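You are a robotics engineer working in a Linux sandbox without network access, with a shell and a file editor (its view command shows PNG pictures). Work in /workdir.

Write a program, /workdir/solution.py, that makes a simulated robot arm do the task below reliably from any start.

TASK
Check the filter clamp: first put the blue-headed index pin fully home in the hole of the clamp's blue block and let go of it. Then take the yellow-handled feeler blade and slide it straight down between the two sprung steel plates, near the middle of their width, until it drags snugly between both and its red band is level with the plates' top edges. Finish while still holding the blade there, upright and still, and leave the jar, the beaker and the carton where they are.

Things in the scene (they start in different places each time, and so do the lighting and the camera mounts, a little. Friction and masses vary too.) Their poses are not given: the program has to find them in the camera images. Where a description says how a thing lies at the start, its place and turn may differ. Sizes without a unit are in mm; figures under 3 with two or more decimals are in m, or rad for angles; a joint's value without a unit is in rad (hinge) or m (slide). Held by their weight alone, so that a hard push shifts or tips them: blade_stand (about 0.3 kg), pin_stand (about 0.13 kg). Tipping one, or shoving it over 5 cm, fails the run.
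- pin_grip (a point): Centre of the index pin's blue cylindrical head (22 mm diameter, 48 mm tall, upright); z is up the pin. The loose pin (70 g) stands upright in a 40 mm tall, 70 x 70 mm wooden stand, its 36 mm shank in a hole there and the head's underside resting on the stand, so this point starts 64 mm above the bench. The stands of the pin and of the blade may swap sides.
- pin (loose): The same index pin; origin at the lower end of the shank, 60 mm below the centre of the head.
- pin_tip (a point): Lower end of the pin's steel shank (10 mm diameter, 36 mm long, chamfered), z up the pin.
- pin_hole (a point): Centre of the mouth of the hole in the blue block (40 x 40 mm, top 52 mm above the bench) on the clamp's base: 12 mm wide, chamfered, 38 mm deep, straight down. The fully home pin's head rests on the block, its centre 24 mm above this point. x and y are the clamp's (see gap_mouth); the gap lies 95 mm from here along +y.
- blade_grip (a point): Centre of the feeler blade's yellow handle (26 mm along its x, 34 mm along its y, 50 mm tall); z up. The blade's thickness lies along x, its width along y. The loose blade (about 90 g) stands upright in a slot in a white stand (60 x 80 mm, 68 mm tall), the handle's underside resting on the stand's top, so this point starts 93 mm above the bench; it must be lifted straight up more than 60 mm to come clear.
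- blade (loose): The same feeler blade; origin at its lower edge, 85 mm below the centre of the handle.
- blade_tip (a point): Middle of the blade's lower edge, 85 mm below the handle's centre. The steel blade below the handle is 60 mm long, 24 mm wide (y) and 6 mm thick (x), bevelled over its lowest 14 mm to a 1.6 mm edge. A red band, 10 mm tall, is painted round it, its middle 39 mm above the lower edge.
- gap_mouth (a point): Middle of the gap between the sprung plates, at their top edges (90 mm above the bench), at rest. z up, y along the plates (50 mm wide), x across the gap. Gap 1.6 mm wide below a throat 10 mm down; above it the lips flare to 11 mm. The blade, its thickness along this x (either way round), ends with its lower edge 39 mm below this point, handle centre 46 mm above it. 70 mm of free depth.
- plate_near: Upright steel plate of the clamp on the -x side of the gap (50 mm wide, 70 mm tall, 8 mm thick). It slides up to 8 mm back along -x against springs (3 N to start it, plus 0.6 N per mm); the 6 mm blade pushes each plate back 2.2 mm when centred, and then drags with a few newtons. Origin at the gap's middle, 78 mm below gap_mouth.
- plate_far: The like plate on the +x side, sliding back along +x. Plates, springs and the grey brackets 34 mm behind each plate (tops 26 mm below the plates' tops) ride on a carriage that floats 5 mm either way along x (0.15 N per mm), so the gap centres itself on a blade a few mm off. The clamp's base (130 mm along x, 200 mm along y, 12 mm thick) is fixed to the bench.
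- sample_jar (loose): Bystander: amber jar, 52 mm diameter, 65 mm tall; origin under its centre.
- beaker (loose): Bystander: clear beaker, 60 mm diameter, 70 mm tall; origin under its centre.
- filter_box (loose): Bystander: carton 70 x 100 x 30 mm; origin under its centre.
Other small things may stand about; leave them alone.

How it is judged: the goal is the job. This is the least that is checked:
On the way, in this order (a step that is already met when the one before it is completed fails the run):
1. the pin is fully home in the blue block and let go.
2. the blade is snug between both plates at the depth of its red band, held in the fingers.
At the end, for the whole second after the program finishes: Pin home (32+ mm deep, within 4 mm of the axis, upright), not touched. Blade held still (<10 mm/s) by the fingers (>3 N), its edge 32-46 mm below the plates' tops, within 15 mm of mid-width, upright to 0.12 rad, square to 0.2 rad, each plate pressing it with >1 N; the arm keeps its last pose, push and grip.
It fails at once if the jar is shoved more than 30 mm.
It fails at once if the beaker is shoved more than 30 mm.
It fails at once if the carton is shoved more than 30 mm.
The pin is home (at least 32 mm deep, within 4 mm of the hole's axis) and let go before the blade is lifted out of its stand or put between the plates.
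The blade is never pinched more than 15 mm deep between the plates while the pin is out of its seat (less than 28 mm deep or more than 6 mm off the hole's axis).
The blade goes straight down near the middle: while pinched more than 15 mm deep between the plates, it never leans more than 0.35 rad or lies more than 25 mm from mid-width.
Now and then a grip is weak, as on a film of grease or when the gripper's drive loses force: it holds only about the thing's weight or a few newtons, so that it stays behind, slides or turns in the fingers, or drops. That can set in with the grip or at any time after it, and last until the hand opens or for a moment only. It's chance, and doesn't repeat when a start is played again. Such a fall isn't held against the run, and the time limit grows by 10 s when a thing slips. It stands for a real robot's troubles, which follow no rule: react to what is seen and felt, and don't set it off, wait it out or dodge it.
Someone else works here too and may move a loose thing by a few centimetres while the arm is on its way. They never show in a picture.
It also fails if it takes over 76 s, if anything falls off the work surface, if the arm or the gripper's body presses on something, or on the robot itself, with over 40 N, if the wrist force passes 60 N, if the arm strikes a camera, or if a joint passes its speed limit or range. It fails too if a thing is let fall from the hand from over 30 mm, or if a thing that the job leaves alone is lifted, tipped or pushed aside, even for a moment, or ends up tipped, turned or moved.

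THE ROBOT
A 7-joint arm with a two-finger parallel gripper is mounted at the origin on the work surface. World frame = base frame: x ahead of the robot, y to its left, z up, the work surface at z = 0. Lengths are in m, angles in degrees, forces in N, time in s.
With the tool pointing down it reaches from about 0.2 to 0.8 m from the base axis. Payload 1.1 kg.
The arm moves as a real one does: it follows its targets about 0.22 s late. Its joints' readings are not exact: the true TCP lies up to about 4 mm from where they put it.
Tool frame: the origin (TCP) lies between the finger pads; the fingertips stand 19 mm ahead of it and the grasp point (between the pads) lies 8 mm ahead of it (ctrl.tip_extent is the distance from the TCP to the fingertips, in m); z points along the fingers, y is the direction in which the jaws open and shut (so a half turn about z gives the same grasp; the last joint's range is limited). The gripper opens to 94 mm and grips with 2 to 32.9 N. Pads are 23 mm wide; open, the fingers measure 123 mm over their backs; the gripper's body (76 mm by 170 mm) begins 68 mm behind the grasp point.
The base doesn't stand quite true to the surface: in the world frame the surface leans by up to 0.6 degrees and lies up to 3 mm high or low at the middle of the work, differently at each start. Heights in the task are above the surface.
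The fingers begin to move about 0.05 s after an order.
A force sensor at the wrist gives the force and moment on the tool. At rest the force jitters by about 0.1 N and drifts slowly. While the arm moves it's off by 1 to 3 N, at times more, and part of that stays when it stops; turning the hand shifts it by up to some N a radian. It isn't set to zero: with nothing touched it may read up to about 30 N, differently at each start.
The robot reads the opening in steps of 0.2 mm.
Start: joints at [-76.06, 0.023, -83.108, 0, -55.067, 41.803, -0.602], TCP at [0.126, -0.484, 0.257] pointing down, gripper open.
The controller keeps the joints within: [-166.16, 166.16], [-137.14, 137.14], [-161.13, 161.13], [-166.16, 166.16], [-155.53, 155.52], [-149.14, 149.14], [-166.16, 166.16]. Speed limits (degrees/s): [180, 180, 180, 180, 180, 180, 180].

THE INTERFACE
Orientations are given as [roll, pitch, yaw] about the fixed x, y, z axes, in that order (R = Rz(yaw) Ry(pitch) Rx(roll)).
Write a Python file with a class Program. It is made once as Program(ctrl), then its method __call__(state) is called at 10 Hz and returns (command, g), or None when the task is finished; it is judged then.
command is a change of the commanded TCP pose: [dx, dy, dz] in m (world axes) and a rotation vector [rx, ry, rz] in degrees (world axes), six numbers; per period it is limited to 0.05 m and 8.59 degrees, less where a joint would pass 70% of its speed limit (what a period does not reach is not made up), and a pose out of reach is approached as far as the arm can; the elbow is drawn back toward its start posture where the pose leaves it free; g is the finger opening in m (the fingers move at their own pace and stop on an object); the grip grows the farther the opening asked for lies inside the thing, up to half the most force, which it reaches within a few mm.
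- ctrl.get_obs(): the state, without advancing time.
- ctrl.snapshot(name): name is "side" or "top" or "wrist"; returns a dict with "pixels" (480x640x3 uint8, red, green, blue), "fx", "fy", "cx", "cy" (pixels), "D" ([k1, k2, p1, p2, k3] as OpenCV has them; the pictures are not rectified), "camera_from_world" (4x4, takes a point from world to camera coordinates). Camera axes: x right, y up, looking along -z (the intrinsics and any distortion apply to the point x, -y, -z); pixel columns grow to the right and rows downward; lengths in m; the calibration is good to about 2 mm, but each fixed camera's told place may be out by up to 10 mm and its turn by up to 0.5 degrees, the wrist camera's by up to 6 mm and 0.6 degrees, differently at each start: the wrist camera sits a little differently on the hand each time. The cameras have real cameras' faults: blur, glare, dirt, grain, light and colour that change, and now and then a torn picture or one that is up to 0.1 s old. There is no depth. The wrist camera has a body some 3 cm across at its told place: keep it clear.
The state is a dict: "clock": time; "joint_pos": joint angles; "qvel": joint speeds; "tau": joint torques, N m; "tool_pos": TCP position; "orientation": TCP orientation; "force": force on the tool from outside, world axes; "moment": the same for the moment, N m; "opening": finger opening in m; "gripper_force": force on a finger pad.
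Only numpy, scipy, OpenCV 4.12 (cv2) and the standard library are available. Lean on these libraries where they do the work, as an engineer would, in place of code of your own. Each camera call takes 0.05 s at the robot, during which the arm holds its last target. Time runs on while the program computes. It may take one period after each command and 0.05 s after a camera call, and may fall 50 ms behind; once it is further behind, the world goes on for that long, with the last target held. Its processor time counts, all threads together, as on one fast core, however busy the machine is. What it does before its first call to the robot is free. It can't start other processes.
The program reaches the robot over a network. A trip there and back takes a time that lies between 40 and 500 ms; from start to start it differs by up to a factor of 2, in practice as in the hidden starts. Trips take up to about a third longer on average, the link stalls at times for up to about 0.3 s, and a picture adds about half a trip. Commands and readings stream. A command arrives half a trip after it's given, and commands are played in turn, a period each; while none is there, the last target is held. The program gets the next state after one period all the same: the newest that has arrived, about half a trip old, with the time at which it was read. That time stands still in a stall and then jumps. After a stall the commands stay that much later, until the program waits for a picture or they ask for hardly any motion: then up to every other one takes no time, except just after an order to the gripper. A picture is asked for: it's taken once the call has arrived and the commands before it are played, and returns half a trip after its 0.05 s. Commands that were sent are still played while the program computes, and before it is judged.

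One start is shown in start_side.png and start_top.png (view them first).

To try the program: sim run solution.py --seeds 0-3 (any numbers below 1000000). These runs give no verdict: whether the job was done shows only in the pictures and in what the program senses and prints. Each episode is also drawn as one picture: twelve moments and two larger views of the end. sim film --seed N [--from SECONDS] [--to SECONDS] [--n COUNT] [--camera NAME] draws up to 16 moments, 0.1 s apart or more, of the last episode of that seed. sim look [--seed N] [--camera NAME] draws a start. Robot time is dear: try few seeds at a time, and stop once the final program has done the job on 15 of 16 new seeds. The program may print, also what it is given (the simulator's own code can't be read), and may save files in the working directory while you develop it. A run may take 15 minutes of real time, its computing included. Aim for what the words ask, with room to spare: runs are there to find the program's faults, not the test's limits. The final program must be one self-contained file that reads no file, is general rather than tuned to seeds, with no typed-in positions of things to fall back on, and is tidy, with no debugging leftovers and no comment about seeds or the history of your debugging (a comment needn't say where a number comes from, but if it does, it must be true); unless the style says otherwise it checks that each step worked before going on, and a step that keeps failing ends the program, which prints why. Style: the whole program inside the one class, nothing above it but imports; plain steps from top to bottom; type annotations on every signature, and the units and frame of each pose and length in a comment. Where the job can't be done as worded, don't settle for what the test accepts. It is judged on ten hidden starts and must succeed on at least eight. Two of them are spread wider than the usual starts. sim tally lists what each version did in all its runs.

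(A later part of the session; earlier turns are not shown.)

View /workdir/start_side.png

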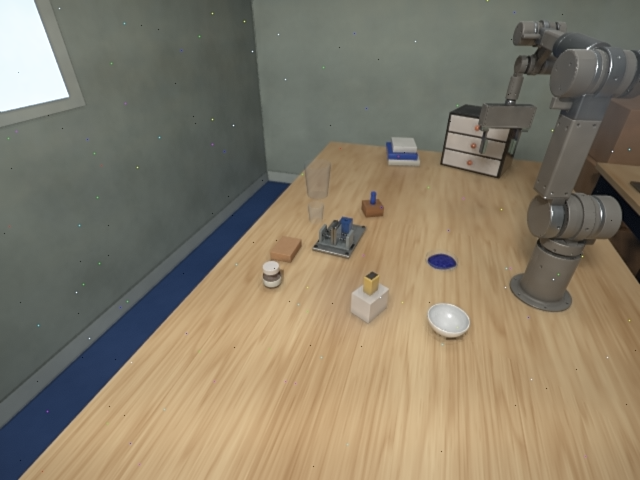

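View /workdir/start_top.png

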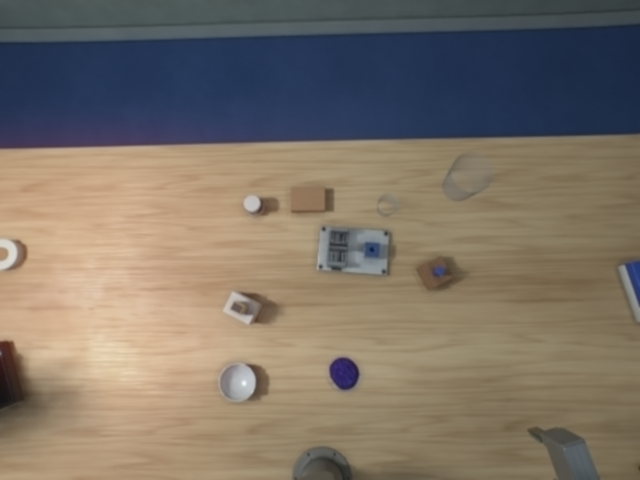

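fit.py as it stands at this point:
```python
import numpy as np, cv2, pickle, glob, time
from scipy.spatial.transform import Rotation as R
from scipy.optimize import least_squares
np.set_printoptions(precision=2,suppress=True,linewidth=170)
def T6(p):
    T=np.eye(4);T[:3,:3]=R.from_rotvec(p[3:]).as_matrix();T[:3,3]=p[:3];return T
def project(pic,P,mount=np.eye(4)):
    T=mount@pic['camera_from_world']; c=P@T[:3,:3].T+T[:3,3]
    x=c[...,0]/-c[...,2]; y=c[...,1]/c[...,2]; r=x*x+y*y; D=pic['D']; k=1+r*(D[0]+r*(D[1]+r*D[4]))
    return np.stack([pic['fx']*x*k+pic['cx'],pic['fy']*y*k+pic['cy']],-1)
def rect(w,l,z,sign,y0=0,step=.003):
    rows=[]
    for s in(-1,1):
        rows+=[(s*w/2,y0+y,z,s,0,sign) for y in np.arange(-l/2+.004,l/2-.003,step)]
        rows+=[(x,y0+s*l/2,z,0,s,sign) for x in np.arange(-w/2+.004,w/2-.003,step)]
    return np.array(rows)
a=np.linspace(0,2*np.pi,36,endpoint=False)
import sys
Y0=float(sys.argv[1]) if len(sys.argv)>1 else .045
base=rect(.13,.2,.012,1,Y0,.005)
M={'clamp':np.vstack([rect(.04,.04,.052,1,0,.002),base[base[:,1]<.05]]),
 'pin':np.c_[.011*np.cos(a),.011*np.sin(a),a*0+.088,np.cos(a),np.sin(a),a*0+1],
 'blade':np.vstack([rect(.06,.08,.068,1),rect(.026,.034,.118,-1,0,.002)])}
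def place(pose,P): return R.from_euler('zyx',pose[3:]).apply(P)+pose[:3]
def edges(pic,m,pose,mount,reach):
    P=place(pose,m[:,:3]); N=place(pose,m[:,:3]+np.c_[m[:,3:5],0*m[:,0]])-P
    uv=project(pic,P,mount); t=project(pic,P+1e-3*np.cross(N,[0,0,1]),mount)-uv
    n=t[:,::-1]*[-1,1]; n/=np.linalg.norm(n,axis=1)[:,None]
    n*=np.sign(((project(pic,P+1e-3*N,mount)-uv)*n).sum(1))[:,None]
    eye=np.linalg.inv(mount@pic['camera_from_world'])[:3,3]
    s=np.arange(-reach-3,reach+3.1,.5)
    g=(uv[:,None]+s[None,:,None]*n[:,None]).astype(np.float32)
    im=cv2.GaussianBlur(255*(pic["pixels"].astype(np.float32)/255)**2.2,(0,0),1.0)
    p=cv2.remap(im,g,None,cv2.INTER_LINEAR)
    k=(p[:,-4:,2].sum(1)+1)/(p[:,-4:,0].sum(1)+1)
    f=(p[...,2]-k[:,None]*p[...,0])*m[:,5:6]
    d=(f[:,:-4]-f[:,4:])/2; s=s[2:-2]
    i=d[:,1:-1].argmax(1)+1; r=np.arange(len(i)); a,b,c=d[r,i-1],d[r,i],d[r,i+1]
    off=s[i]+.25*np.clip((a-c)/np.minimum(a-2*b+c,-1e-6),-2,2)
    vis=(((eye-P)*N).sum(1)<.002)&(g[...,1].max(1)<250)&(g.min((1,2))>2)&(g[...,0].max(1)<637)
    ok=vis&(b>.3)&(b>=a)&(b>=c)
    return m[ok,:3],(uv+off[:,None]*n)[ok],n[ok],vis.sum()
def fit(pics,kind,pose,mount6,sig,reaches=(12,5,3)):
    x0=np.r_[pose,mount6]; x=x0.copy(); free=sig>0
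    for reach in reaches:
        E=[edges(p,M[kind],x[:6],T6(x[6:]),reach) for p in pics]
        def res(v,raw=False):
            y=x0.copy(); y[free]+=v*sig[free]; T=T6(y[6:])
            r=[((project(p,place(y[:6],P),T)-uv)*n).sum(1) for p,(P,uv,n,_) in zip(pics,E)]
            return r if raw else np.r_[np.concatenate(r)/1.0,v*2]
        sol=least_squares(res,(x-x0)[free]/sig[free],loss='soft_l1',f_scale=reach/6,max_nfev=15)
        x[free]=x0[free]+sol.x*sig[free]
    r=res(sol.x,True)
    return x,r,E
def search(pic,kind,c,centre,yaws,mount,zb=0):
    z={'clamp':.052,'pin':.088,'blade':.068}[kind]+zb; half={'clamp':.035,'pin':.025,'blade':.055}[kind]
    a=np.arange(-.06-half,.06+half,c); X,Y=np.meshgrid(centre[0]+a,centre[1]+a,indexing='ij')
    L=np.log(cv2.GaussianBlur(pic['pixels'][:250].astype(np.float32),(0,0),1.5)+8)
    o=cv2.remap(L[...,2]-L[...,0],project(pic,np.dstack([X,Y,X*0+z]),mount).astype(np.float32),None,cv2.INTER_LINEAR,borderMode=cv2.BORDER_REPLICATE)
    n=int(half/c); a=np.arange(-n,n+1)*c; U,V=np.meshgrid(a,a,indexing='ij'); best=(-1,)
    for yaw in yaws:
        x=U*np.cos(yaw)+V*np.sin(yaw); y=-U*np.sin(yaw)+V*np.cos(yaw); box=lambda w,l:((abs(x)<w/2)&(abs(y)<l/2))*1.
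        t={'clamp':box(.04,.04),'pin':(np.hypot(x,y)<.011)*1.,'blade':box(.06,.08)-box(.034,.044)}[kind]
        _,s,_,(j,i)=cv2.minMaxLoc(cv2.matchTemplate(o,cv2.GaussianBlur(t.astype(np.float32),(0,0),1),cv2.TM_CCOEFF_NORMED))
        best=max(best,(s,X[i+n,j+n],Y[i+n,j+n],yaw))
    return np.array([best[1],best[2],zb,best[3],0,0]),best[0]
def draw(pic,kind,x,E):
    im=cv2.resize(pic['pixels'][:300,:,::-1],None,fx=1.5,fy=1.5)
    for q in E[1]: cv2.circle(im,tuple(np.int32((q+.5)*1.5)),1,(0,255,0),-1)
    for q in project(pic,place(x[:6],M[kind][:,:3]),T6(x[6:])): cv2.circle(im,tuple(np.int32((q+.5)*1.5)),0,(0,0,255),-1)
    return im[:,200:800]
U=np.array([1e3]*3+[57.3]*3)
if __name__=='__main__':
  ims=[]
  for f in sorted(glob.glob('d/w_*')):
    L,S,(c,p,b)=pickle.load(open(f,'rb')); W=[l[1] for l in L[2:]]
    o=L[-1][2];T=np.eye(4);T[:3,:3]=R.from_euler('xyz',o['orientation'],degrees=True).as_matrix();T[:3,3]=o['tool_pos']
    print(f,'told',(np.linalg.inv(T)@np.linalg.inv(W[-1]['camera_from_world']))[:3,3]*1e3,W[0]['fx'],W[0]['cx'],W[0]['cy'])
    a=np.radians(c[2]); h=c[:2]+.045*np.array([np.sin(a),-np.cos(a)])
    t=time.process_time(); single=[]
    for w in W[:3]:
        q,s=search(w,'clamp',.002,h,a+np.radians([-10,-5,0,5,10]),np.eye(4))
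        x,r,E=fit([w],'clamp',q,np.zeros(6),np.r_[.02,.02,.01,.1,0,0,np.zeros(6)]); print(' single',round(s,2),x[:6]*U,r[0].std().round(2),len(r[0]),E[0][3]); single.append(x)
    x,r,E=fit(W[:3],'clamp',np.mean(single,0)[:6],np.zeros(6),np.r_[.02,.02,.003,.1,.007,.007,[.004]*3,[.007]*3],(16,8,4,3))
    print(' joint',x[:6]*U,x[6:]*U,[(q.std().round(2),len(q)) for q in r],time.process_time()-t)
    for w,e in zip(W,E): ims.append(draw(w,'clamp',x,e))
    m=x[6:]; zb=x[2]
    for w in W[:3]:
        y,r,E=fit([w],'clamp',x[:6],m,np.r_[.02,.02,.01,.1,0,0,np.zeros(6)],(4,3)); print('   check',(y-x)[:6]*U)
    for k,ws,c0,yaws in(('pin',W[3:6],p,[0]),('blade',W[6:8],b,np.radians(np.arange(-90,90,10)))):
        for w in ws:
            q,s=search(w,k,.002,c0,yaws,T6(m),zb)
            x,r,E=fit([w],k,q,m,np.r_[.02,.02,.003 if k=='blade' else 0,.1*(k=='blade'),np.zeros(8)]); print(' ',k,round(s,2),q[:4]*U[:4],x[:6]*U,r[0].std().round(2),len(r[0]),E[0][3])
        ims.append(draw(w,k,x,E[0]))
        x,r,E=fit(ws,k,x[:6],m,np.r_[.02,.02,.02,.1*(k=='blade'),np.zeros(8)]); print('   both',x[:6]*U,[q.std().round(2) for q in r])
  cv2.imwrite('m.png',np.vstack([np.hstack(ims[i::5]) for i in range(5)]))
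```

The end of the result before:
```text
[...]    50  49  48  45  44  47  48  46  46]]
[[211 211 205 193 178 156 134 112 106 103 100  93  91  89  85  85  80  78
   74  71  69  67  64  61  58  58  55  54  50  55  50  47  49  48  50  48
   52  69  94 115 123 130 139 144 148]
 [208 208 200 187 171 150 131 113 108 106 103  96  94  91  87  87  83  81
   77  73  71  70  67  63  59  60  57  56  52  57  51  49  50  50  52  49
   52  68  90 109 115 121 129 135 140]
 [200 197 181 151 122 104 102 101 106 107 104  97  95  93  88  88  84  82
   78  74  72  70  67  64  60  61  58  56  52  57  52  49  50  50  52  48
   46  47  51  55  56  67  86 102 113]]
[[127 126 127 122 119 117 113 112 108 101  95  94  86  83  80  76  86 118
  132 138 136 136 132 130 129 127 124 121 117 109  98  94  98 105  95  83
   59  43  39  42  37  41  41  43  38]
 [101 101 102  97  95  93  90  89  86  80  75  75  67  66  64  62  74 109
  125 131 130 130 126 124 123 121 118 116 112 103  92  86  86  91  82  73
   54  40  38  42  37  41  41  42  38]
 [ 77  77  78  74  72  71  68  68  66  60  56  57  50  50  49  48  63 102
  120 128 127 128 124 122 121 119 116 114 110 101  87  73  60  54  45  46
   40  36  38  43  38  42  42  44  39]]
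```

```bash
cd /workdir; sed -i 's/im=cv2.GaussianBlur(255.*$/im=cv2.GaussianBlur(pic["pixels"].astype(np.float32),(0,0),1.0)/; s/(b>.3)/(b>1.5)/' fit.py
sed "s/,rect(.026,.034,.118,-1,0,.002)\]/]/" fit.py > fit2.py; python3 fit2.py .05 | grep -E "joint|both|blade"
echo luma;  sed -i "s/^    d=(f\[:,:-4\]/    if len(m)<100 and len(m)>40: f=p.mean(2)\n&/" fit2.py;  python3 fit2.py .05 | grep -E "joint|both|blade"
```

```text
 joint [453.64   9.    -2.71  -7.04  -0.31   0.54] [ 3.62  0.35  0.37 -0.11 -0.09 -0.02] [(np.float64(0.26), 115), (np.float64(0.23), 95), (np.float64(0.44), 96)] 0.31876406299999993
   both [ 544.16 -182.75   -4.58    0.      0.      0.  ] [np.float64(0.18), np.float64(0.19), np.float64(0.21)]
  blade 0.71 [614.   313.    -2.71 -10.  ] [615.65 311.59   8.96 -10.79   0.     0.  ] 0.19 61 61
  blade 0.57 [618.   313.    -2.71 -10.  ] [617.68 311.19   8.43 -10.97   0.     0.  ] 0.11 36 36
   both [615.58 311.6    8.68 -10.86   0.     0.  ] [np.float64(0.2), np.float64(0.14)]
 joint [523.48 -78.02  -5.76 -15.36   0.16   0.05] [-3.11 -2.   -0.25 -0.3   0.   -0.  ] [(np.float64(0.25), 113), (np.float64(0.24), 98), (np.float64(0.35), 95)] 0.31427382400000003
   both [ 470.02 -189.94   -6.3     0.      0.      0.  ] [np.float64(0.18), np.float64(0.2), np.float64(0.16)]
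  blade 0.76 [557.   283.    -5.76 -20.  ] [558.49 281.84   0.69 -23.1    0.     0.  ] 0.21 86 86
  blade 0.74 [557.   283.    -5.76 -20.  ] [558.63 281.7    0.41 -23.06   0.     0.  ] 0.26 80 80
   both [558.54 281.76   0.54 -23.04   0.     0.  ] [np.float64(0.26), np.float64(0.29)]
 joint [669.15  52.81   3.74  10.73  -0.15  -0.07] [ 0.26  2.69  0.56 -0.45 -0.44 -0.03] [(np.float64(0.19), 116), (np.float64(0.26), 109), (np.float64(0.19), 96)] 0.20121432199999978
   both [ 542.94 -155.68    4.3     0.      0.      0.  ] [np.float64(0.25), np.float64(0.26), np.float64(0.25)]
  blade 0.76 [502.   185.     3.74  20.  ] [504.   183.83   8.31  16.25   0.     0.  ] 0.24 86 86
  blade 0.71 [502.   185.     3.74  20.  ] [504.14 183.82   7.67  16.23   0.     0.  ] 0.29 86 86
   both [504.08 183.82   7.92  16.21   0.     0.  ] [np.float64(0.29), np.float64(0.35)]
luma
 joint [453.64   9.    -2.71  -7.04  -0.31   0.54] [ 3.62  0.35  0.37 -0.11 -0.09 -0.02] [(np.float64(0.26), 115), (np.float64(0.23), 95), (np.float64(0.44), 96)] 0.359885829
   both [ 544.16 -182.75   -4.58    0.      0.      0.  ] [np.float64(0.18), np.float64(0.19), np.float64(0.21)]
  blade 0.71 [614.   313.    -2.71 -10.  ] [615.88 311.58   8.71 -10.79   0.     0.  ] 0.27 61 61
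  blade 0.57 [618.   313.    -2.71 -10.  ] [617.66 311.23   8.15 -10.96   0.     0.  ] 0.14 36 36
   both [615.82 311.58   8.46 -10.86   0.     0.  ] [np.float64(0.3), np.float64(0.15)]
 joint [523.48 -78.02  -5.76 -15.36   0.16   0.05] [-3.11 -2.   -0.25 -0.3   0.   -0.  ] [(np.float64(0.25), 113), (np.float64(0.24), 98), (np.float64(0.35), 95)] 0.2794047970000002
   both [ 470.02 -189.94   -6.3     0.      0.      0.  ] [np.float64(0.18), np.float64(0.2), np.float64(0.16)]
  blade 0.76 [557.   283.    -5.76 -20.  ] [558.51 281.97  -0.03 -23.13   0.     0.  ] 0.35 86 86
  blade 0.74 [557.   283.    -5.76 -20.  ] [558.64 281.81  -0.03 -22.99   0.     0.  ] 0.55 80 80
   both [558.58 281.89  -0.01 -23.07   0.     0.  ] [np.float64(0.38), np.float64(0.55)]
 joint [669.15  52.81   3.74  10.73  -0.15  -0.07] [ 0.26  2.69  0.56 -0.45 -0.44 -0.03] [(np.float64(0.19), 116), (np.float64(0.26), 109), (np.float64(0.19), 96)] 0.21631221999999983
   both [ 542.94 -155.68    4.3     0.      0.      0.  ] [np.float64(0.25), np.float64(0.26), np.float64(0.25)]
  blade 0.76 [502.   185.     3.74  20.  ] [504.03 183.9    7.3   16.3    0.     0.  ] 0.56 84 86
  blade 0.71 [502.   185.     3.74  20.  ] [504.17 183.88   6.9   16.18   0.     0.  ] 0.77 83 86
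   both [504.12 183.88   7.19  16.22   0.     0.  ] [np.float64(0.56), np.float64(0.78)]
```

```bash
cd /workdir; cat > solution.py <<'E'
from typing import Any, Generator, Iterable, Optional

import cv2
import numpy as np
from scipy.optimize import least_squares
from scipy.spatial.transform import Rotation


class Program:
    Command = tuple[np.ndarray, float]
    Steps = Generator[Command, None, Any]

    BLOCK_TOP, PLATE_TOP, PIN_TOP, PIN_STAND_TOP, BLADE_STAND_TOP = 0.052, 0.090, 0.088, 0.040, 0.068
    FREE_ROWS = 245
    CLEAR = 0.21

    def __init__(self, ctrl: Any) -> None:
        self.ctrl = ctrl
        self.state: dict = {}
        self.aim = np.zeros(5)
        self.jaws = 0.06
        self.mount = np.zeros(6)
        self.outlines = self.make_outlines()
        self.steps = self.job()

    def __call__(self, state: dict) -> Optional[Command]:
        self.state = state
        try:
            return next(self.steps, None)
        except RuntimeError as reason:
            print(f"Stopped: {reason}")
            return None

    def job(self) -> Steps:
        roll, pitch, yaw = self.state["orientation"]
        self.aim = np.r_[self.state["tool_pos"], yaw % 360, pitch]
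        clamp, pin, blade = self.survey()
        clamp = yield from self.measure_clamp(clamp)
        pin[2] = blade[2] = clamp[2]

        yaw = 180 + clamp[3]
        pin = yield from self.measure("pin", pin, yaw)
        tip = yield from self.pick(pin, yaw, 0.064, 0.022, 0.004)
        yield from self.seat_pin(clamp, tip, yaw)

        yaw = self.turn_for(blade[3] + 90, blade)
        blade = yield from self.measure("blade", blade, yaw)
        yaw = self.turn_for(blade[3] + 90, blade, yaw)
        tip = yield from self.pick(blade, yaw, 0.098, 0.026, 0.008)
        yield from self.slide_blade(clamp, tip)

    def survey(self) -> tuple[np.ndarray, np.ndarray, np.ndarray]:
        top = self.picture("top")
        area = np.array([[0.15, -0.56], [0.92, 0.56]])
        clamp, s0 = self.search(top, "clamp", area, 0.005, range(-180, 180, 10))
        pin, s1 = self.search(top, "pin", area, 0.003, [0], clamp)
        blade, s2 = self.search(top, "blade", area, 0.003, range(-90, 90, 15), clamp)
        print("survey", clamp, pin, blade, s0, s1, s2)
        return clamp, pin, blade

    def measure_clamp(self, clamp: np.ndarray) -> Steps:
        views, poses = [], []
        for turn, height, back in ((115, 0.22, 0.06), (180, 0.17, 0.06), (245, 0.20, 0.06)):
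            yield from self.move(self.viewpoint(clamp, 180 + (clamp[3] + turn - 180), height, back, 0.014))
            view, pose = yield from self.look("clamp", clamp)
            views.append(view)
            poses.append(pose)
        clamp, self.mount, share = self.fit(views, "clamp", np.mean(poses, 0), calibrate=True)
        print("clamp", clamp, self.mount, share)
        return clamp

    def measure(self, kind: str, pose: np.ndarray, yaw: float) -> Steps:
        rise = 0.03 if kind == "blade" else 0.0
        yield from self.move(self.viewpoint(pose, yaw, 0.19 + rise, 0.07, 0.04))
        far, first = yield from self.look(kind, pose)
        yield from self.move(self.viewpoint(first, yaw, 0.14 + rise, 0.04 + rise / 2, -0.005))
        near, second = yield from self.look(kind, first)
        both, _, share = self.fit([far, near], kind, second)
        print(kind, first, second, both, share)
        return both

    def pick(self, pose: np.ndarray, yaw: float, height: float, width: float, tip_height: float) -> Steps:
        self.jaws = width + 0.03
        grip = np.r_[pose[:2], pose[2] + height + 0.008, yaw, 0]
        yield from self.move(grip + [0, 0, 0.055, 0, 0], settle=False)
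        yield from self.move(grip, speed=0.1)
        self.jaws = width - 0.01
        yield from self.wait(8)
        tip = self.rotation(self.aim).inv().apply(pose[:3] + [0, 0, tip_height] - self.state["tool_pos"])
        print("tip", tip, self.state["opening"], self.state["gripper_force"], self.state["clock"])
        tip[1] = 0
        yield from self.move(grip + [0, 0, 0.115 - tip_height, 0, 0], speed=0.15)
        self.picture("wrist")
        return tip

    def seat_pin(self, clamp: np.ndarray, tip: np.ndarray, yaw: float) -> Steps:
        mouth = np.r_[clamp[:3] + [0, 0, self.BLOCK_TOP], yaw, 0]
        mouth[:3] -= self.rotation(mouth).apply(tip)
        yield from self.move(np.r_[mouth[:2], self.aim[2], yaw, 0], settle=False)
        yield from self.move(mouth + [0, 0, 0.015, 0, 0])
        self.picture("wrist")
        for depth, speed in ((0.006, 0.02), (0.030, 0.04), (0.044, 0.01)):
            stopped = yield from self.press(mouth, depth, speed, 5.0)
            print("pin press", depth, stopped, mouth[:3] - self.state["tool_pos"], self.state["clock"])
            if stopped:
                break
        self.jaws = 0.045
        yield from self.wait(5)
        yield from self.move(self.aim + [0, 0, 0.07, 0, 0], settle=False)
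        yield from self.move(self.viewpoint(clamp, yaw, 0.19, 0.06, -0.09))
        self.picture("wrist")

    def slide_blade(self, clamp: np.ndarray, tip: np.ndarray) -> Steps:
        gap = self.place(clamp, np.array([0, 0.095, self.PLATE_TOP]))
        mouth = np.r_[gap, self.turn_for(clamp[3] + 90, gap, self.aim[3]), 0]
        mouth[:3] -= self.rotation(mouth).apply(tip)
        yield from self.move(mouth + [0, 0, 0.025, 0, 0])
        self.picture("wrist")
        self.picture("side")
        stopped = yield from self.press(mouth, 0.039, 0.02, 15.0)
        print("blade press", stopped, mouth[:3] - self.state["tool_pos"], self.state["clock"], mouth)
        self.picture("wrist")
        self.picture("side")

    @staticmethod
    def rotation(hand: np.ndarray) -> Rotation:
        return Rotation.from_euler("xyz", [180, hand[4], hand[3]], degrees=True)

    @staticmethod
    def turn_for(yaw: float, where: np.ndarray, present: Optional[float] = None) -> float:
        easy = 180 + np.degrees(np.arctan2(where[1], where[0]))
        near = easy if present is None else (easy + present) / 2
        return near + (yaw - near + 90) % 180 - 90

    def viewpoint(self, pose: np.ndarray, yaw: float, height: float, back: float, aside: float) -> np.ndarray:
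        hand = np.r_[pose[:3] + [0, 0, height], yaw, 0]
        hand[:3] += self.rotation(hand).apply([back, aside, 0])
        return hand

    def step(self, hand: np.ndarray) -> Command:
        turn = (self.rotation(hand) * self.rotation(self.aim).inv()).as_rotvec(degrees=True)
        command = np.r_[hand[:3] - self.aim[:3], turn]
        self.aim = hand.copy()
        return command, self.jaws

    def wait(self, periods: int) -> Steps:
        for _ in range(periods):
            yield self.step(self.aim)

    def move(self, hand: np.ndarray, speed: float = 0.4, settle: bool = True) -> Steps:
        start, change = self.aim, hand - self.aim
        seconds = max(np.linalg.norm(change[:3]) / speed, np.linalg.norm(change[3:]) / 75)
        shares = np.convolve(np.ones(int(seconds * 10) + 1), np.ones(3))
        for share in np.cumsum(shares) / shares.sum():
            yield self.step(start + share * change)
        if settle:
            yield from self.settle()

    def settle(self) -> Steps:
        yield from self.wait(3)
        for _ in range(20):
            if np.abs(self.state["qvel"]).max() < 1.0 and np.linalg.norm(self.state["tool_pos"] - self.aim[:3]) < 0.002:
                return
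            yield self.step(self.aim)

    def press(self, mouth: np.ndarray, depth: float, speed: float, limit: float) -> Steps:
        if self.aim[2] > mouth[2]:
            self.zero = self.state["force"].copy()
        idle = 0
        while idle < 6:
            force = self.state["force"] - self.zero
            if force[2] > limit:
                yield self.step(np.r_[self.aim[:2], self.state["tool_pos"][2], self.aim[3:]])
                yield from self.wait(5)
                return True
            hand = self.aim.copy()
            if self.state["tool_pos"][2] > mouth[2]:
                hand[:2] += 0.12 * (mouth[:2] - self.state["tool_pos"][:2])
            hand[2] = max(hand[2] - speed / 10, mouth[2] - depth)
            idle += hand[2] == self.aim[2]
            yield self.step(hand)
        return False

    @classmethod
    def make_outlines(cls) -> dict[str, np.ndarray]:
        def rectangle(size_x: float, size_y: float, z: float, centre_y: float, gap: float) -> np.ndarray:
            along_x, along_y = (np.arange(0.004 - size / 2, size / 2 - 0.003, gap) for size in (size_x, size_y))
            return np.array([(s * size_x / 2, centre_y + y, z, s, 0, 0) for s in (-1, 1) for y in along_y]
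                            + [(x, centre_y + s * size_y / 2, z, 0, s, 0) for s in (-1, 1) for x in along_x])

        base = rectangle(0.13, 0.2, 0.012, 0.05, 0.005)
        ring = np.array([(np.cos(a), np.sin(a), 0) for a in np.radians(np.arange(0, 360, 10))])
        return {"clamp": np.vstack([rectangle(0.04, 0.04, cls.BLOCK_TOP, 0, 0.002), base[base[:, 1] < 0.05]]),
                "pin": np.hstack([0.011 * ring + [0, 0, cls.PIN_TOP], ring]),
                "blade": rectangle(0.06, 0.08, cls.BLADE_STAND_TOP, 0, 0.003)}

    def picture(self, camera: str) -> dict:
        view = self.ctrl.snapshot(camera)
        pixels = view["pixels"][:self.FREE_ROWS] if camera == "wrist" else view["pixels"]
        colour = cv2.GaussianBlur(pixels.astype(np.float32), (0, 0), 1.0)
        return {**view, "camera": camera, "colour": colour,
                "blueness": np.log((colour[..., 2] + 8) / (colour[..., 0] + 8))}

    def camera_from_world(self, view: dict, mount: Optional[np.ndarray] = None) -> np.ndarray:
        correction = np.eye(4)
        if view["camera"] == "wrist":
            mount = self.mount if mount is None else mount
            correction[:3, :3], correction[:3, 3] = cv2.Rodrigues(np.radians(mount[3:]))[0], mount[:3]
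        return correction @ view["camera_from_world"]

    def project(self, view: dict, points: np.ndarray, mount: Optional[np.ndarray] = None) -> np.ndarray:
        transform = self.camera_from_world(view, mount)
        seen = points @ transform[:3, :3].T + transform[:3, 3]
        x, y = -seen[..., 0] / seen[..., 2], seen[..., 1] / seen[..., 2]
        k1, k2, p1, p2, k3 = view["D"]
        r = x * x + y * y
        radial = 1 + r * (k1 + r * (k2 + r * k3))
        x, y = x * radial + 2 * p1 * x * y + p2 * (r + 2 * x * x), y * radial + 2 * p2 * x * y + p1 * (r + 2 * y * y)
        return np.stack([view["fx"] * x + view["cx"], view["fy"] * y + view["cy"]], -1)

    @staticmethod
    def place(pose: np.ndarray, points: np.ndarray) -> np.ndarray:
        return Rotation.from_euler("zyx", pose[3:], degrees=True).apply(points) + pose[:3]

    def search(self, view: dict, kind: str, area: np.ndarray, cell: float, yaws: Iterable[float],
               clamp: Optional[np.ndarray] = None, bench: float = 0.0) -> tuple[np.ndarray, float]:
        height, reach, shift = {"clamp": (0.02, 0.13, -0.05), "block": (0.052, 0.035, 0), "pin": (0.085, 0.035, 0),
                                "blade": (0.068, 0.055, 0)}[kind]
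        margin = int(reach / cell)
        x, y = np.meshgrid(*(np.arange(low - reach, high + reach, cell) for low, high in area.T), indexing="ij")
        pixels = self.project(view, np.dstack([x, y, np.full_like(x, bench + height)])).astype(np.float32)
        plan = cv2.remap(view["blueness"], pixels, None, cv2.INTER_LINEAR, borderMode=cv2.BORDER_REPLICATE)
        x, y = x[margin:-margin, margin:-margin], y[margin:-margin, margin:-margin]
        allowed = None if clamp is None else np.uint8(np.hypot(x - clamp[0], y - clamp[1]) > 0.06)
        across, along = np.mgrid[-margin:margin + 1, -margin:margin + 1] * cell
        best = (np.zeros(6), -1.0)
        for yaw in yaws:
            c, s = np.cos(np.radians(yaw)), np.sin(np.radians(yaw))
            u, v = c * across + s * along, c * along - s * across

            def box(size_x: float, size_y: float, centre_y: float = 0.0) -> np.ndarray:
                return np.float32((abs(u) < size_x / 2) & (abs(v - centre_y) < size_y / 2))

            if kind == "clamp":
                shape = box(0.13, 0.2) + box(0.04, 0.04, shift)
            elif kind == "blade":
                shape = box(0.06, 0.08) - box(0.032, 0.04)
            else:
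                shape = box(0.04, 0.04) if kind == "block" else np.float32(np.hypot(u, v) < 0.012)
            scores = cv2.matchTemplate(plan, cv2.GaussianBlur(shape, (0, 0), 1.0), cv2.TM_CCOEFF_NORMED)
            _, score, _, (j, i) = cv2.minMaxLoc(scores, allowed)
            if score > best[1]:
                best = (np.array([x[i, j] - s * shift, y[i, j] + c * shift, bench, yaw, 0, 0]), score)
        return best

    def look(self, kind: str, guess: np.ndarray) -> Steps:
        area = guess[:2] + np.array([[-0.06], [0.06]])
        turns = {"clamp": (-10, -5, 0, 5, 10), "pin": (0,), "blade": range(-40, 41, 10)}[kind]
        for _ in range(3):
            view = self.picture("wrist")
            rough, score = self.search(view, "block" if kind == "clamp" else kind, area, 0.002,
                                       guess[3] + np.array(turns), bench=guess[2])
            pose, _, share = self.fit([view], kind, rough)
            print("look", kind, score, share, self.state["clock"])
            if score > 0.5 and share > 0.6:
                return view, pose
            yield from self.wait(2)
        raise RuntimeError(f"the wrist camera does not see the {kind}")

    def find_edges(self, view: dict, kind: str, pose: np.ndarray, mount: np.ndarray,
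                   reach: int) -> tuple[np.ndarray, np.ndarray, np.ndarray, int]:
        points, outward = np.hsplit(self.outlines[kind], 2)
        world = self.place(pose, points)
        pixels = self.project(view, world, mount)
        along = self.project(view, self.place(pose, points + 0.001 * np.cross([0, 0, 1], outward)), mount) - pixels
        normals = along[:, ::-1] * [-1, 1] / np.linalg.norm(along, axis=1, keepdims=True)
        offsets = np.arange(-reach - 3, reach + 3.1, 0.5)
        lines = np.float32(pixels[:, None] + offsets[:, None] * normals[:, None])
        red, _, blue = cv2.split(cv2.remap(view["colour"], lines, None, cv2.INTER_LINEAR))
        excess = blue - red * ((blue[:, -4:].sum(1) + 1) / (red[:, -4:].sum(1) + 1))[:, None]
        fall = excess[:, :-4] - excess[:, 4:]
        peak = fall[:, 1:-1].argmax(1) + 1
        before, most, after = (fall[np.arange(len(peak)), peak + i] for i in (-1, 0, 1))
        offset = offsets[peak + 2] + 0.25 * (before - after) / np.minimum(before - 2 * most + after, -1e-6)
        eye = np.linalg.inv(self.camera_from_world(view, mount))[:3, 3]
        visible = ((eye - world) * (self.place(pose, points + outward) - world)).sum(1) < 0.002
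        visible &= ((lines > 1) & (lines < np.array(view["colour"].shape[1::-1]) - 2)).all((1, 2))
        found = visible & (most > 3) & (most >= before) & (most >= after)
        return points[found], (pixels + offset[:, None] * normals)[found], normals[found], int(visible.sum())

    def fit(self, views: list[dict], kind: str, pose: np.ndarray,
            calibrate: bool = False) -> tuple[np.ndarray, np.ndarray, float]:
        start = np.r_[pose, self.mount, 0.0]
        spread = np.r_[0.02, 0.02, 0.004, 0.0 if kind == "pin" else 10.0, np.zeros(8), 0.7]
        if calibrate:
            start[2] = 0.0
            spread[2:12] = 0.0025, 10.0, 0.4, 0.4, 0.003, 0.003, 0.003, 0.35, 0.35, 0.35
        free = spread > 0
        values = np.r_[pose, self.mount, 0.0]

        def misses(values: np.ndarray) -> np.ndarray:
            return np.concatenate([((self.project(view, self.place(values[:6], points), values[6:12]) - pixels)
                                    * normals).sum(1) + values[12]
                                   for view, (points, pixels, normals, _) in zip(views, edges)])

        def cost(scaled: np.ndarray) -> np.ndarray:
            values[free] = start[free] + scaled * spread[free]
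            miss = misses(values)
            return np.r_[miss / (1 + (miss / (reach / 5)) ** 2) ** 0.35, scaled]

        for reach in (14, 7, 3, 3) if calibrate else (8, 3):
            edges = [self.find_edges(view, kind, values[:6], values[6:12], reach) for view in views]
            cost(least_squares(cost, (values - start)[free] / spread[free], method="lm", ftol=1e-3).x)
        share = np.sum(abs(misses(values)) < 1.0) / max(sum(edge[3] for edge in edges), 15)
        print("   fit", kind, len(views), "bias", values[12], np.std(misses(values)))
        return values[:6], values[6:12], share
E
cat > wrap.py <<'E'

import pickle as _pk, time as _tm
np.set_printoptions(precision=4,suppress=True,linewidth=170)
_Base=Program
class _C:
    def __init__(s,c,log): s.c=c; s.log=log; s.tip_extent=c.tip_extent
    def get_obs(s): return s.c.get_obs()
    def snapshot(s,n):
        a=s.c.snapshot(n); s.log.append((n,a,s.c.get_obs())); return a
class Program(_Base):
    def __init__(s,c):
        s._log=[]; s._st=[]; s._saved=0; s._name=None; super().__init__(_C(c,s._log))
    def _save(s):
        if s._name is None:
            s._name='d/r_%d.pkl'%(_tm.time()*10%1e6); print('LOG',s._name)
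        _pk.dump((s._log[s._saved:],s._st),open(s._name,'ab')); s._saved=len(s._log); s._st=[]
    def __call__(s,st):
        try: r=super().__call__(st)
        except Exception: s._save(); raise
        s._st.append((st,s.aim.copy(),s.jaws))
        if r is None or len(s._st)>=5: s._save()
        return r
E
cat > dev.sh <<'E'
#!/bin/bash
cat solution.py wrap.py $2 > dev.py; sim run dev.py --seeds $1
E
chmod +x dev.sh
cat > lg.py <<'E'
import pickle,numpy as np
np.set_printoptions(precision=4,suppress=True,linewidth=170)
def load(f):
    L=[];S=[]
    with open(f,'rb') as h:
        while True:
            try: a,b=pickle.load(h)
            except EOFError: return L,S
            L+=a;S+=b
def trace(f,t0,t1):
    for s,a,j in load(f)[1]:
        if t0<=s['clock']<=t1: print('%.2f'%s['clock'],np.round(a[:3]*1e3,1),np.round((s['tool_pos']-a[:3])*1e3,1),'z%.1f'%(s['tool_pos'][2]*1e3),np.round(s['force'],1),np.round(s['moment'],2),'%.1f %.1f %.1f'%(j*1e3,s['opening']*1e3,s['gripper_force']),'%.1f'%abs(s['qvel']).max())
if __name__=='__main__':
    import sys; trace(sys.argv[1],float(sys.argv[2]),float(sys.argv[3]))
E
cat > t1.py <<'E'
from solution import *; import pickle,glob,time
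np.set_printoptions(precision=4,suppress=True,linewidth=170)
class C:
    def snapshot(s,n): return s.q.pop(0)
for f in sorted(glob.glob('d/w_*')):
    L,S,_=pickle.load(open(f,'rb')); c=C(); c.q=[L[0][1]]+[l[1] for l in L[2:]]; P=Program(c); P.state={'clock':0}
    def ret(g):
        try:
            while 1: next(g)
        except StopIteration as e: return e.value
    t=time.process_time(); cl,p,b=P.survey(); V=[ret(P.look('clamp',cl)) for i in range(3)]
    cl,P.mount,sh=P.fit([v[0] for v in V],'clamp',np.mean([v[1] for v in V],0),True); print(cl,P.mount,sh,time.process_time()-t)
    p[2]=b[2]=cl[2]
    for k,g,n in(('pin',p,3),('blade',b,2)):
        V=[ret(P.look(k,g)) for i in range(n)]; print([v[1] for v in V],P.fit([v[0] for v in V],k,V[-1][1])[::2])
E
python3 t1.py
```

```text
survey [  0.4513   0.0058   0.     -10.       0.       0.    ] [ 0.544 -0.181  0.     0.     0.     0.   ] [  0.614   0.306   0.    -15.      0.      0.   ] 0.9745636582374573 0.879848837852478 0.8006870150566101
   fit clamp 1 bias 0.10540644363286926 0.26378716436955124
look clamp 0.9914572238922119 1.0 0
   fit clamp 1 bias 0.2837068981962854 0.25924298529088596
look clamp 0.9897353053092957 1.0 0
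   fit clamp 1 bias 0.36473643905936654 0.520174328686841
look clamp 0.9879167079925537 0.9473684210526315 0
   fit clamp 3 bias 0.44818057941126926 0.27092557302787396
[ 0.4537  0.009  -0.0019 -7.0366 -0.3822  0.4784] [ 0.0036  0.0013 -0.0024 -0.1657 -0.0859 -0.0029] 1.0 0.3549063590000001
   fit pin 1 bias -0.04569180623449768 0.1678597264433128
look pin 0.9709949493408203 1.0 0
   fit pin 1 bias 0.03384728695916508 0.22275197138514768
look pin 0.9674865007400513 1.0 0
   fit pin 1 bias 0.07112385881621244 0.1813977281828767
look pin 0.9692512154579163 1.0 0
   fit pin 3 bias -0.06181729432682902 0.22266047932841765
[array([ 0.5441, -0.1827, -0.0021,  0.    ,  0.    ,  0.    ]), array([ 0.5441, -0.1827, -0.0018,  0.    ,  0.    ,  0.    ]), array([ 0.5441, -0.1827, -0.0017,  0.    ,  0.    ,  0.    ])] (array([ 0.5442, -0.1828, -0.0013,  0.    ,  0.    ,  0.    ]), np.float64(1.0))
   fit blade 1 bias 1.1115424266828264 0.1972488363784648
look blade 0.6854519248008728 1.0 0
   fit blade 1 bias 0.9405704536981909 0.1689200132004738
look blade 0.5220136642456055 0.5232558139534884 0
Traceback (most recent call last):
  File "/workdir/t1.py", line 15, in <module>
    V=[ret(P.look(k,g)) for i in range(n)]; print([v[1] for v in V],P.fit([v[0] for v in V],k,V[-1][1])[::2])
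       ~~~^^^^^^^^^^^^^
  File "/workdir/t1.py", line 9, in ret
    while 1: next(g)
             ~~~~^^^
  File "/workdir/solution.py", line 260, in look
    view = self.picture("wrist")
  File "/workdir/solution.py", line 198, in picture
    view = self.ctrl.snapshot(camera)
  File "/workdir/t1.py", line 4, in snapshot
    def snapshot(s,n): return s.q.pop(0)
                              ~~~~~~~^^^
IndexError: pop from empty list
```

```bash
cd /workdir; sed -i 's/score > 0.5 and share/score > 0.35 and share/; s/np.zeros(8), 0.7\]/np.zeros(8), 2.0 if kind == "blade" else 0.5]/' solution.py; ./dev.sh 39-41
```

```text
seed 39: ran (41.93 s, 0.17 s of it while the program computed)
  peaks (forces smoothed over 0.04 s; joint_speed as a share of its limit): {'wrist_N': 19.92, 'joint_speed': 0.46}
  printed:
    survey [  0.4513   0.0058   0.     -10.       0.       0.    ] [ 0.544 -0.181  0.     0.     0.     0.   ] [  0.614   0.306   0.    -15.      0.      0.   ] 0.9745636582374573 0.879848837852478 0.8006870150566101
    LOG d/r_178852.pkl
       fit clamp 1 bias 0.2721938032304967 0.4262437565885091
    look clamp 0.9882477521896362 0.9699248120300752 3.0417
       fit clamp 1 bias 0.6320628820702218 0.39650414510406756
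    look clamp 0.9837504625320435 1.0 5.275
       fit clamp 1 bias 0.35905607552753815 0.22148775224760872
    look clamp 0.9873892664909363 1.0 7.5333
       fit clamp 3 bias 0.6186995997223959 0.23600562406439596
    clamp [ 0.4537  0.009  -0.0021 -7.0117 -0.3587  0.4319] [ 0.0045  0.0025 -0.0025 -0.3208  0.0113  0.0177] 1.0
       fit pin 1 bias -0.04463334568552448 0.1986587472243286
    look pin 0.9613980650901794 1.0 9.8417
       fit pin 1 bias 0.02086597127950854 0.2545719389946103
    look pin 0.9739142060279846 1.0 11.1583
       fit pin 2 bias -0.2818571202412385 0.29534039483085
    pin [ 0.5441 -0.1833 -0.0024  0.      0.      0.    ] [ 0.5435 -0.182  -0.0022  0.      0.      0.    ] [ 0.5443 -0.1826  0.0017  0.      0.      0.    ] 1.0
    tip [0.0003 0.0004 0.069 ] 0.020502 16.427161395549774 13.9917
    pin press 0.006 False [ 0.0001 -0.0001  0.0051] 20.1083
    pin press 0.03 False [-0.     -0.0001  0.0288] 21.2833
    pin press 0.044 True [-0.0001 -0.0002  0.0318] 22.6083
       fit blade 1 bias 1.4325925974749831 0.2827021640526385
    look blade 0.7105039358139038 1.0 27.3333
       fit blade 1 bias 0.2237067806519678 0.22849374822712376
    look blade 0.7264469861984253 1.0 28.8833
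       fit blade 2 bias 1.0267444510636334 0.2948012895975434
    blade [  0.6147   0.3123   0.0052 -11.0513   0.       0.    ] [  0.6148   0.3125   0.0104 -10.9363   0.       0.    ] [  0.6145   0.3124   0.0074 -11.0386   0.       0.    ] 0.9941860465116279
    tip [0.0001 0.0001 0.0989] 0.025929 16.45012378692627 31.8083
    blade press False [-0.     -0.0009  0.038 ] 39.925 [  0.4647   0.1027   0.1876 262.9883   0.    ]
seed 40: ran (39.58 s, 0.15 s of it while the program computed)
  peaks (forces smoothed over 0.04 s; joint_speed as a share of its limit): {'wrist_N': 13.94, 'joint_speed': 0.45}
  printed:
    survey [  0.5163  -0.0842   0.     -10.       0.       0.    ] [ 0.457 -0.193  0.     0.     0.     0.   ] [  0.545   0.273   0.    -30.      0.      0.   ] 0.9784560203552246 0.9093011617660522 0.8219481706619263
    LOG d/r_178851.pkl
       fit clamp 1 bias 0.004721656796288746 0.3097598586424666
    look clamp 0.9891437888145447 1.0 2.7667
       fit clamp 1 bias 0.421731663036242 0.5801827417161212
    look clamp 0.9893442392349243 0.8721804511278195 4.9167
       fit clamp 1 bias 0.33939383068471235 0.5376509339802568
    look clamp 0.9875331521034241 0.8646616541353384 7.075
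       fit clamp 3 bias 0.5558367415468758 0.27826324793494617
    clamp [  0.5235  -0.0778  -0.0032 -15.3683   0.3068   0.0218] [-0.002   0.0001 -0.0048 -0.3972  0.1495  0.0371] 1.0
       fit pin 1 bias 0.099040811838025 0.23418546337846255
    look pin 0.9854133725166321 1.0 9.3167
       fit pin 1 bias 0.022781747543427558 0.20774029450273213
    look pin 0.9781747460365295 1.0 10.6583
       fit pin 2 bias -0.2654099100155697 0.3143189088861124
    pin [ 0.4702 -0.1904 -0.0026  0.      0.      0.    ] [ 0.4694 -0.189  -0.0024  0.      0.      0.    ] [ 0.4702 -0.1899  0.0021  0.      0.      0.    ] 1.0
    tip [0.0003 0.0003 0.0689] 0.020502 16.44257962703705 13.4167
    pin press 0.006 False [-0.0001 -0.0006  0.005 ] 18.825
    pin press 0.03 False [-0.0001 -0.0005  0.0289] 20.0333
    pin press 0.044 True [-0.0012  0.0001  0.0317] 21.325
       fit blade 1 bias 0.7596555274405487 0.2396595152151436
    look blade 0.76261967420578 1.0 25.675
       fit blade 1 bias 0.3449162920672717 0.20328880357049425
    look blade 0.7581982016563416 1.0 27.0167
       fit blade 2 bias 1.1559699569151067 0.31036365393129745
    blade [  0.5579   0.2833   0.0025 -23.0438   0.       0.    ] [  0.5586   0.2833   0.0042 -23.1468   0.       0.    ] [  0.5582   0.2833   0.0008 -23.1108   0.       0.    ] 0.9941860465116279
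    tip [-0.0002  0.0005  0.099 ] 0.025929 16.420774161815643 29.7833
    blade press False [-0.0001 -0.0007  0.0377] 37.7167 [  0.5491   0.0135   0.1857 254.6317   0.    ]
seed 41: ran (42.54 s, 0.17 s of it while the program computed)
  peaks (forces smoothed over 0.04 s; joint_speed as a share of its limit): {'wrist_N': 16.95, 'joint_speed': 0.43}
  printed:
    survey [ 0.6587  0.0608  0.     10.      0.      0.    ] [ 0.535 -0.148  0.     0.     0.     0.   ] [ 0.494  0.189  0.    15.     0.     0.   ] 0.928281307220459 0.8873516321182251 0.7942167520523071
    LOG d/r_178850.pkl
       fit clamp 1 bias 0.24826189584736225 0.2877963641518109
    look clamp 0.9767922759056091 1.0 3.5
       fit clamp 1 bias 0.32684995367899194 0.6547338962246677
    look clamp 0.9787126779556274 0.849624060150376 5.7333
       fit clamp 1 bias 0.1343354510017149 0.4818761963690558
    look clamp 0.97943115234375 0.8706896551724138 7.9417
       fit clamp 3 bias 0.274394457704242 0.24607773846243974
    clamp [ 0.6691  0.0528  0.001  10.8049 -0.0463 -0.2209] [ 0.0012  0.003   0.0024 -0.5775 -0.3067 -0.0866] 1.0
       fit pin 1 bias 0.12192359813899761 0.19635589283905378
    look pin 0.9674092531204224 1.0 10.2333
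       fit pin 1 bias 0.1099430700713927 0.2041614206859427
    look pin 0.9714343547821045 1.0 11.7667
       fit pin 2 bias -0.01513771432471747 0.21473013605723043
    pin [ 0.5432 -0.1559  0.0018  0.      0.      0.    ] [ 0.5425 -0.1551  0.0027  0.      0.      0.    ] [ 0.543  -0.1553  0.0047  0.      0.      0.    ] 1.0
    tip [0.0001 0.0005 0.0689] 0.020502 16.433610320091248 14.7417
    pin press 0.006 False [-0.    -0.     0.005] 20.675
    pin press 0.03 False [0.     0.0004 0.0287] 21.85
    pin press 0.044 True [-0.0008  0.0003  0.0338] 23.5583
       fit blade 1 bias 1.2611420788313221 0.17619764048287118
    look blade 0.7707094550132751 1.0 28.3833
       fit blade 1 bias -0.35617811962658447 0.26848114354599956
    look blade 0.7394805550575256 1.0 29.8167
       fit blade 2 bias 1.041088652664144 0.38926975441476025
    blade [ 0.5031  0.1839  0.002  16.3887  0.      0.    ] [ 0.5036  0.1845  0.0075 16.3822  0.      0.    ] [ 0.5033  0.184   0.0025 16.3867  0.      0.    ] 0.9863945578231292
    tip [-0.0003  0.      0.0989] 0.025929 16.446733474731445 32.625
    blade press False [ 0.0006 -0.001   0.0379] 40.5417 [  0.6513   0.1462   0.1896 280.8049   0.    ]
seed 39 drawn, picture: /workdir/pics/film_7_39.png
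seed 40 drawn, picture: /workdir/pics/film_7_40.png
seed 41 drawn, picture: /workdir/pics/film_7_41.png
3 run
```

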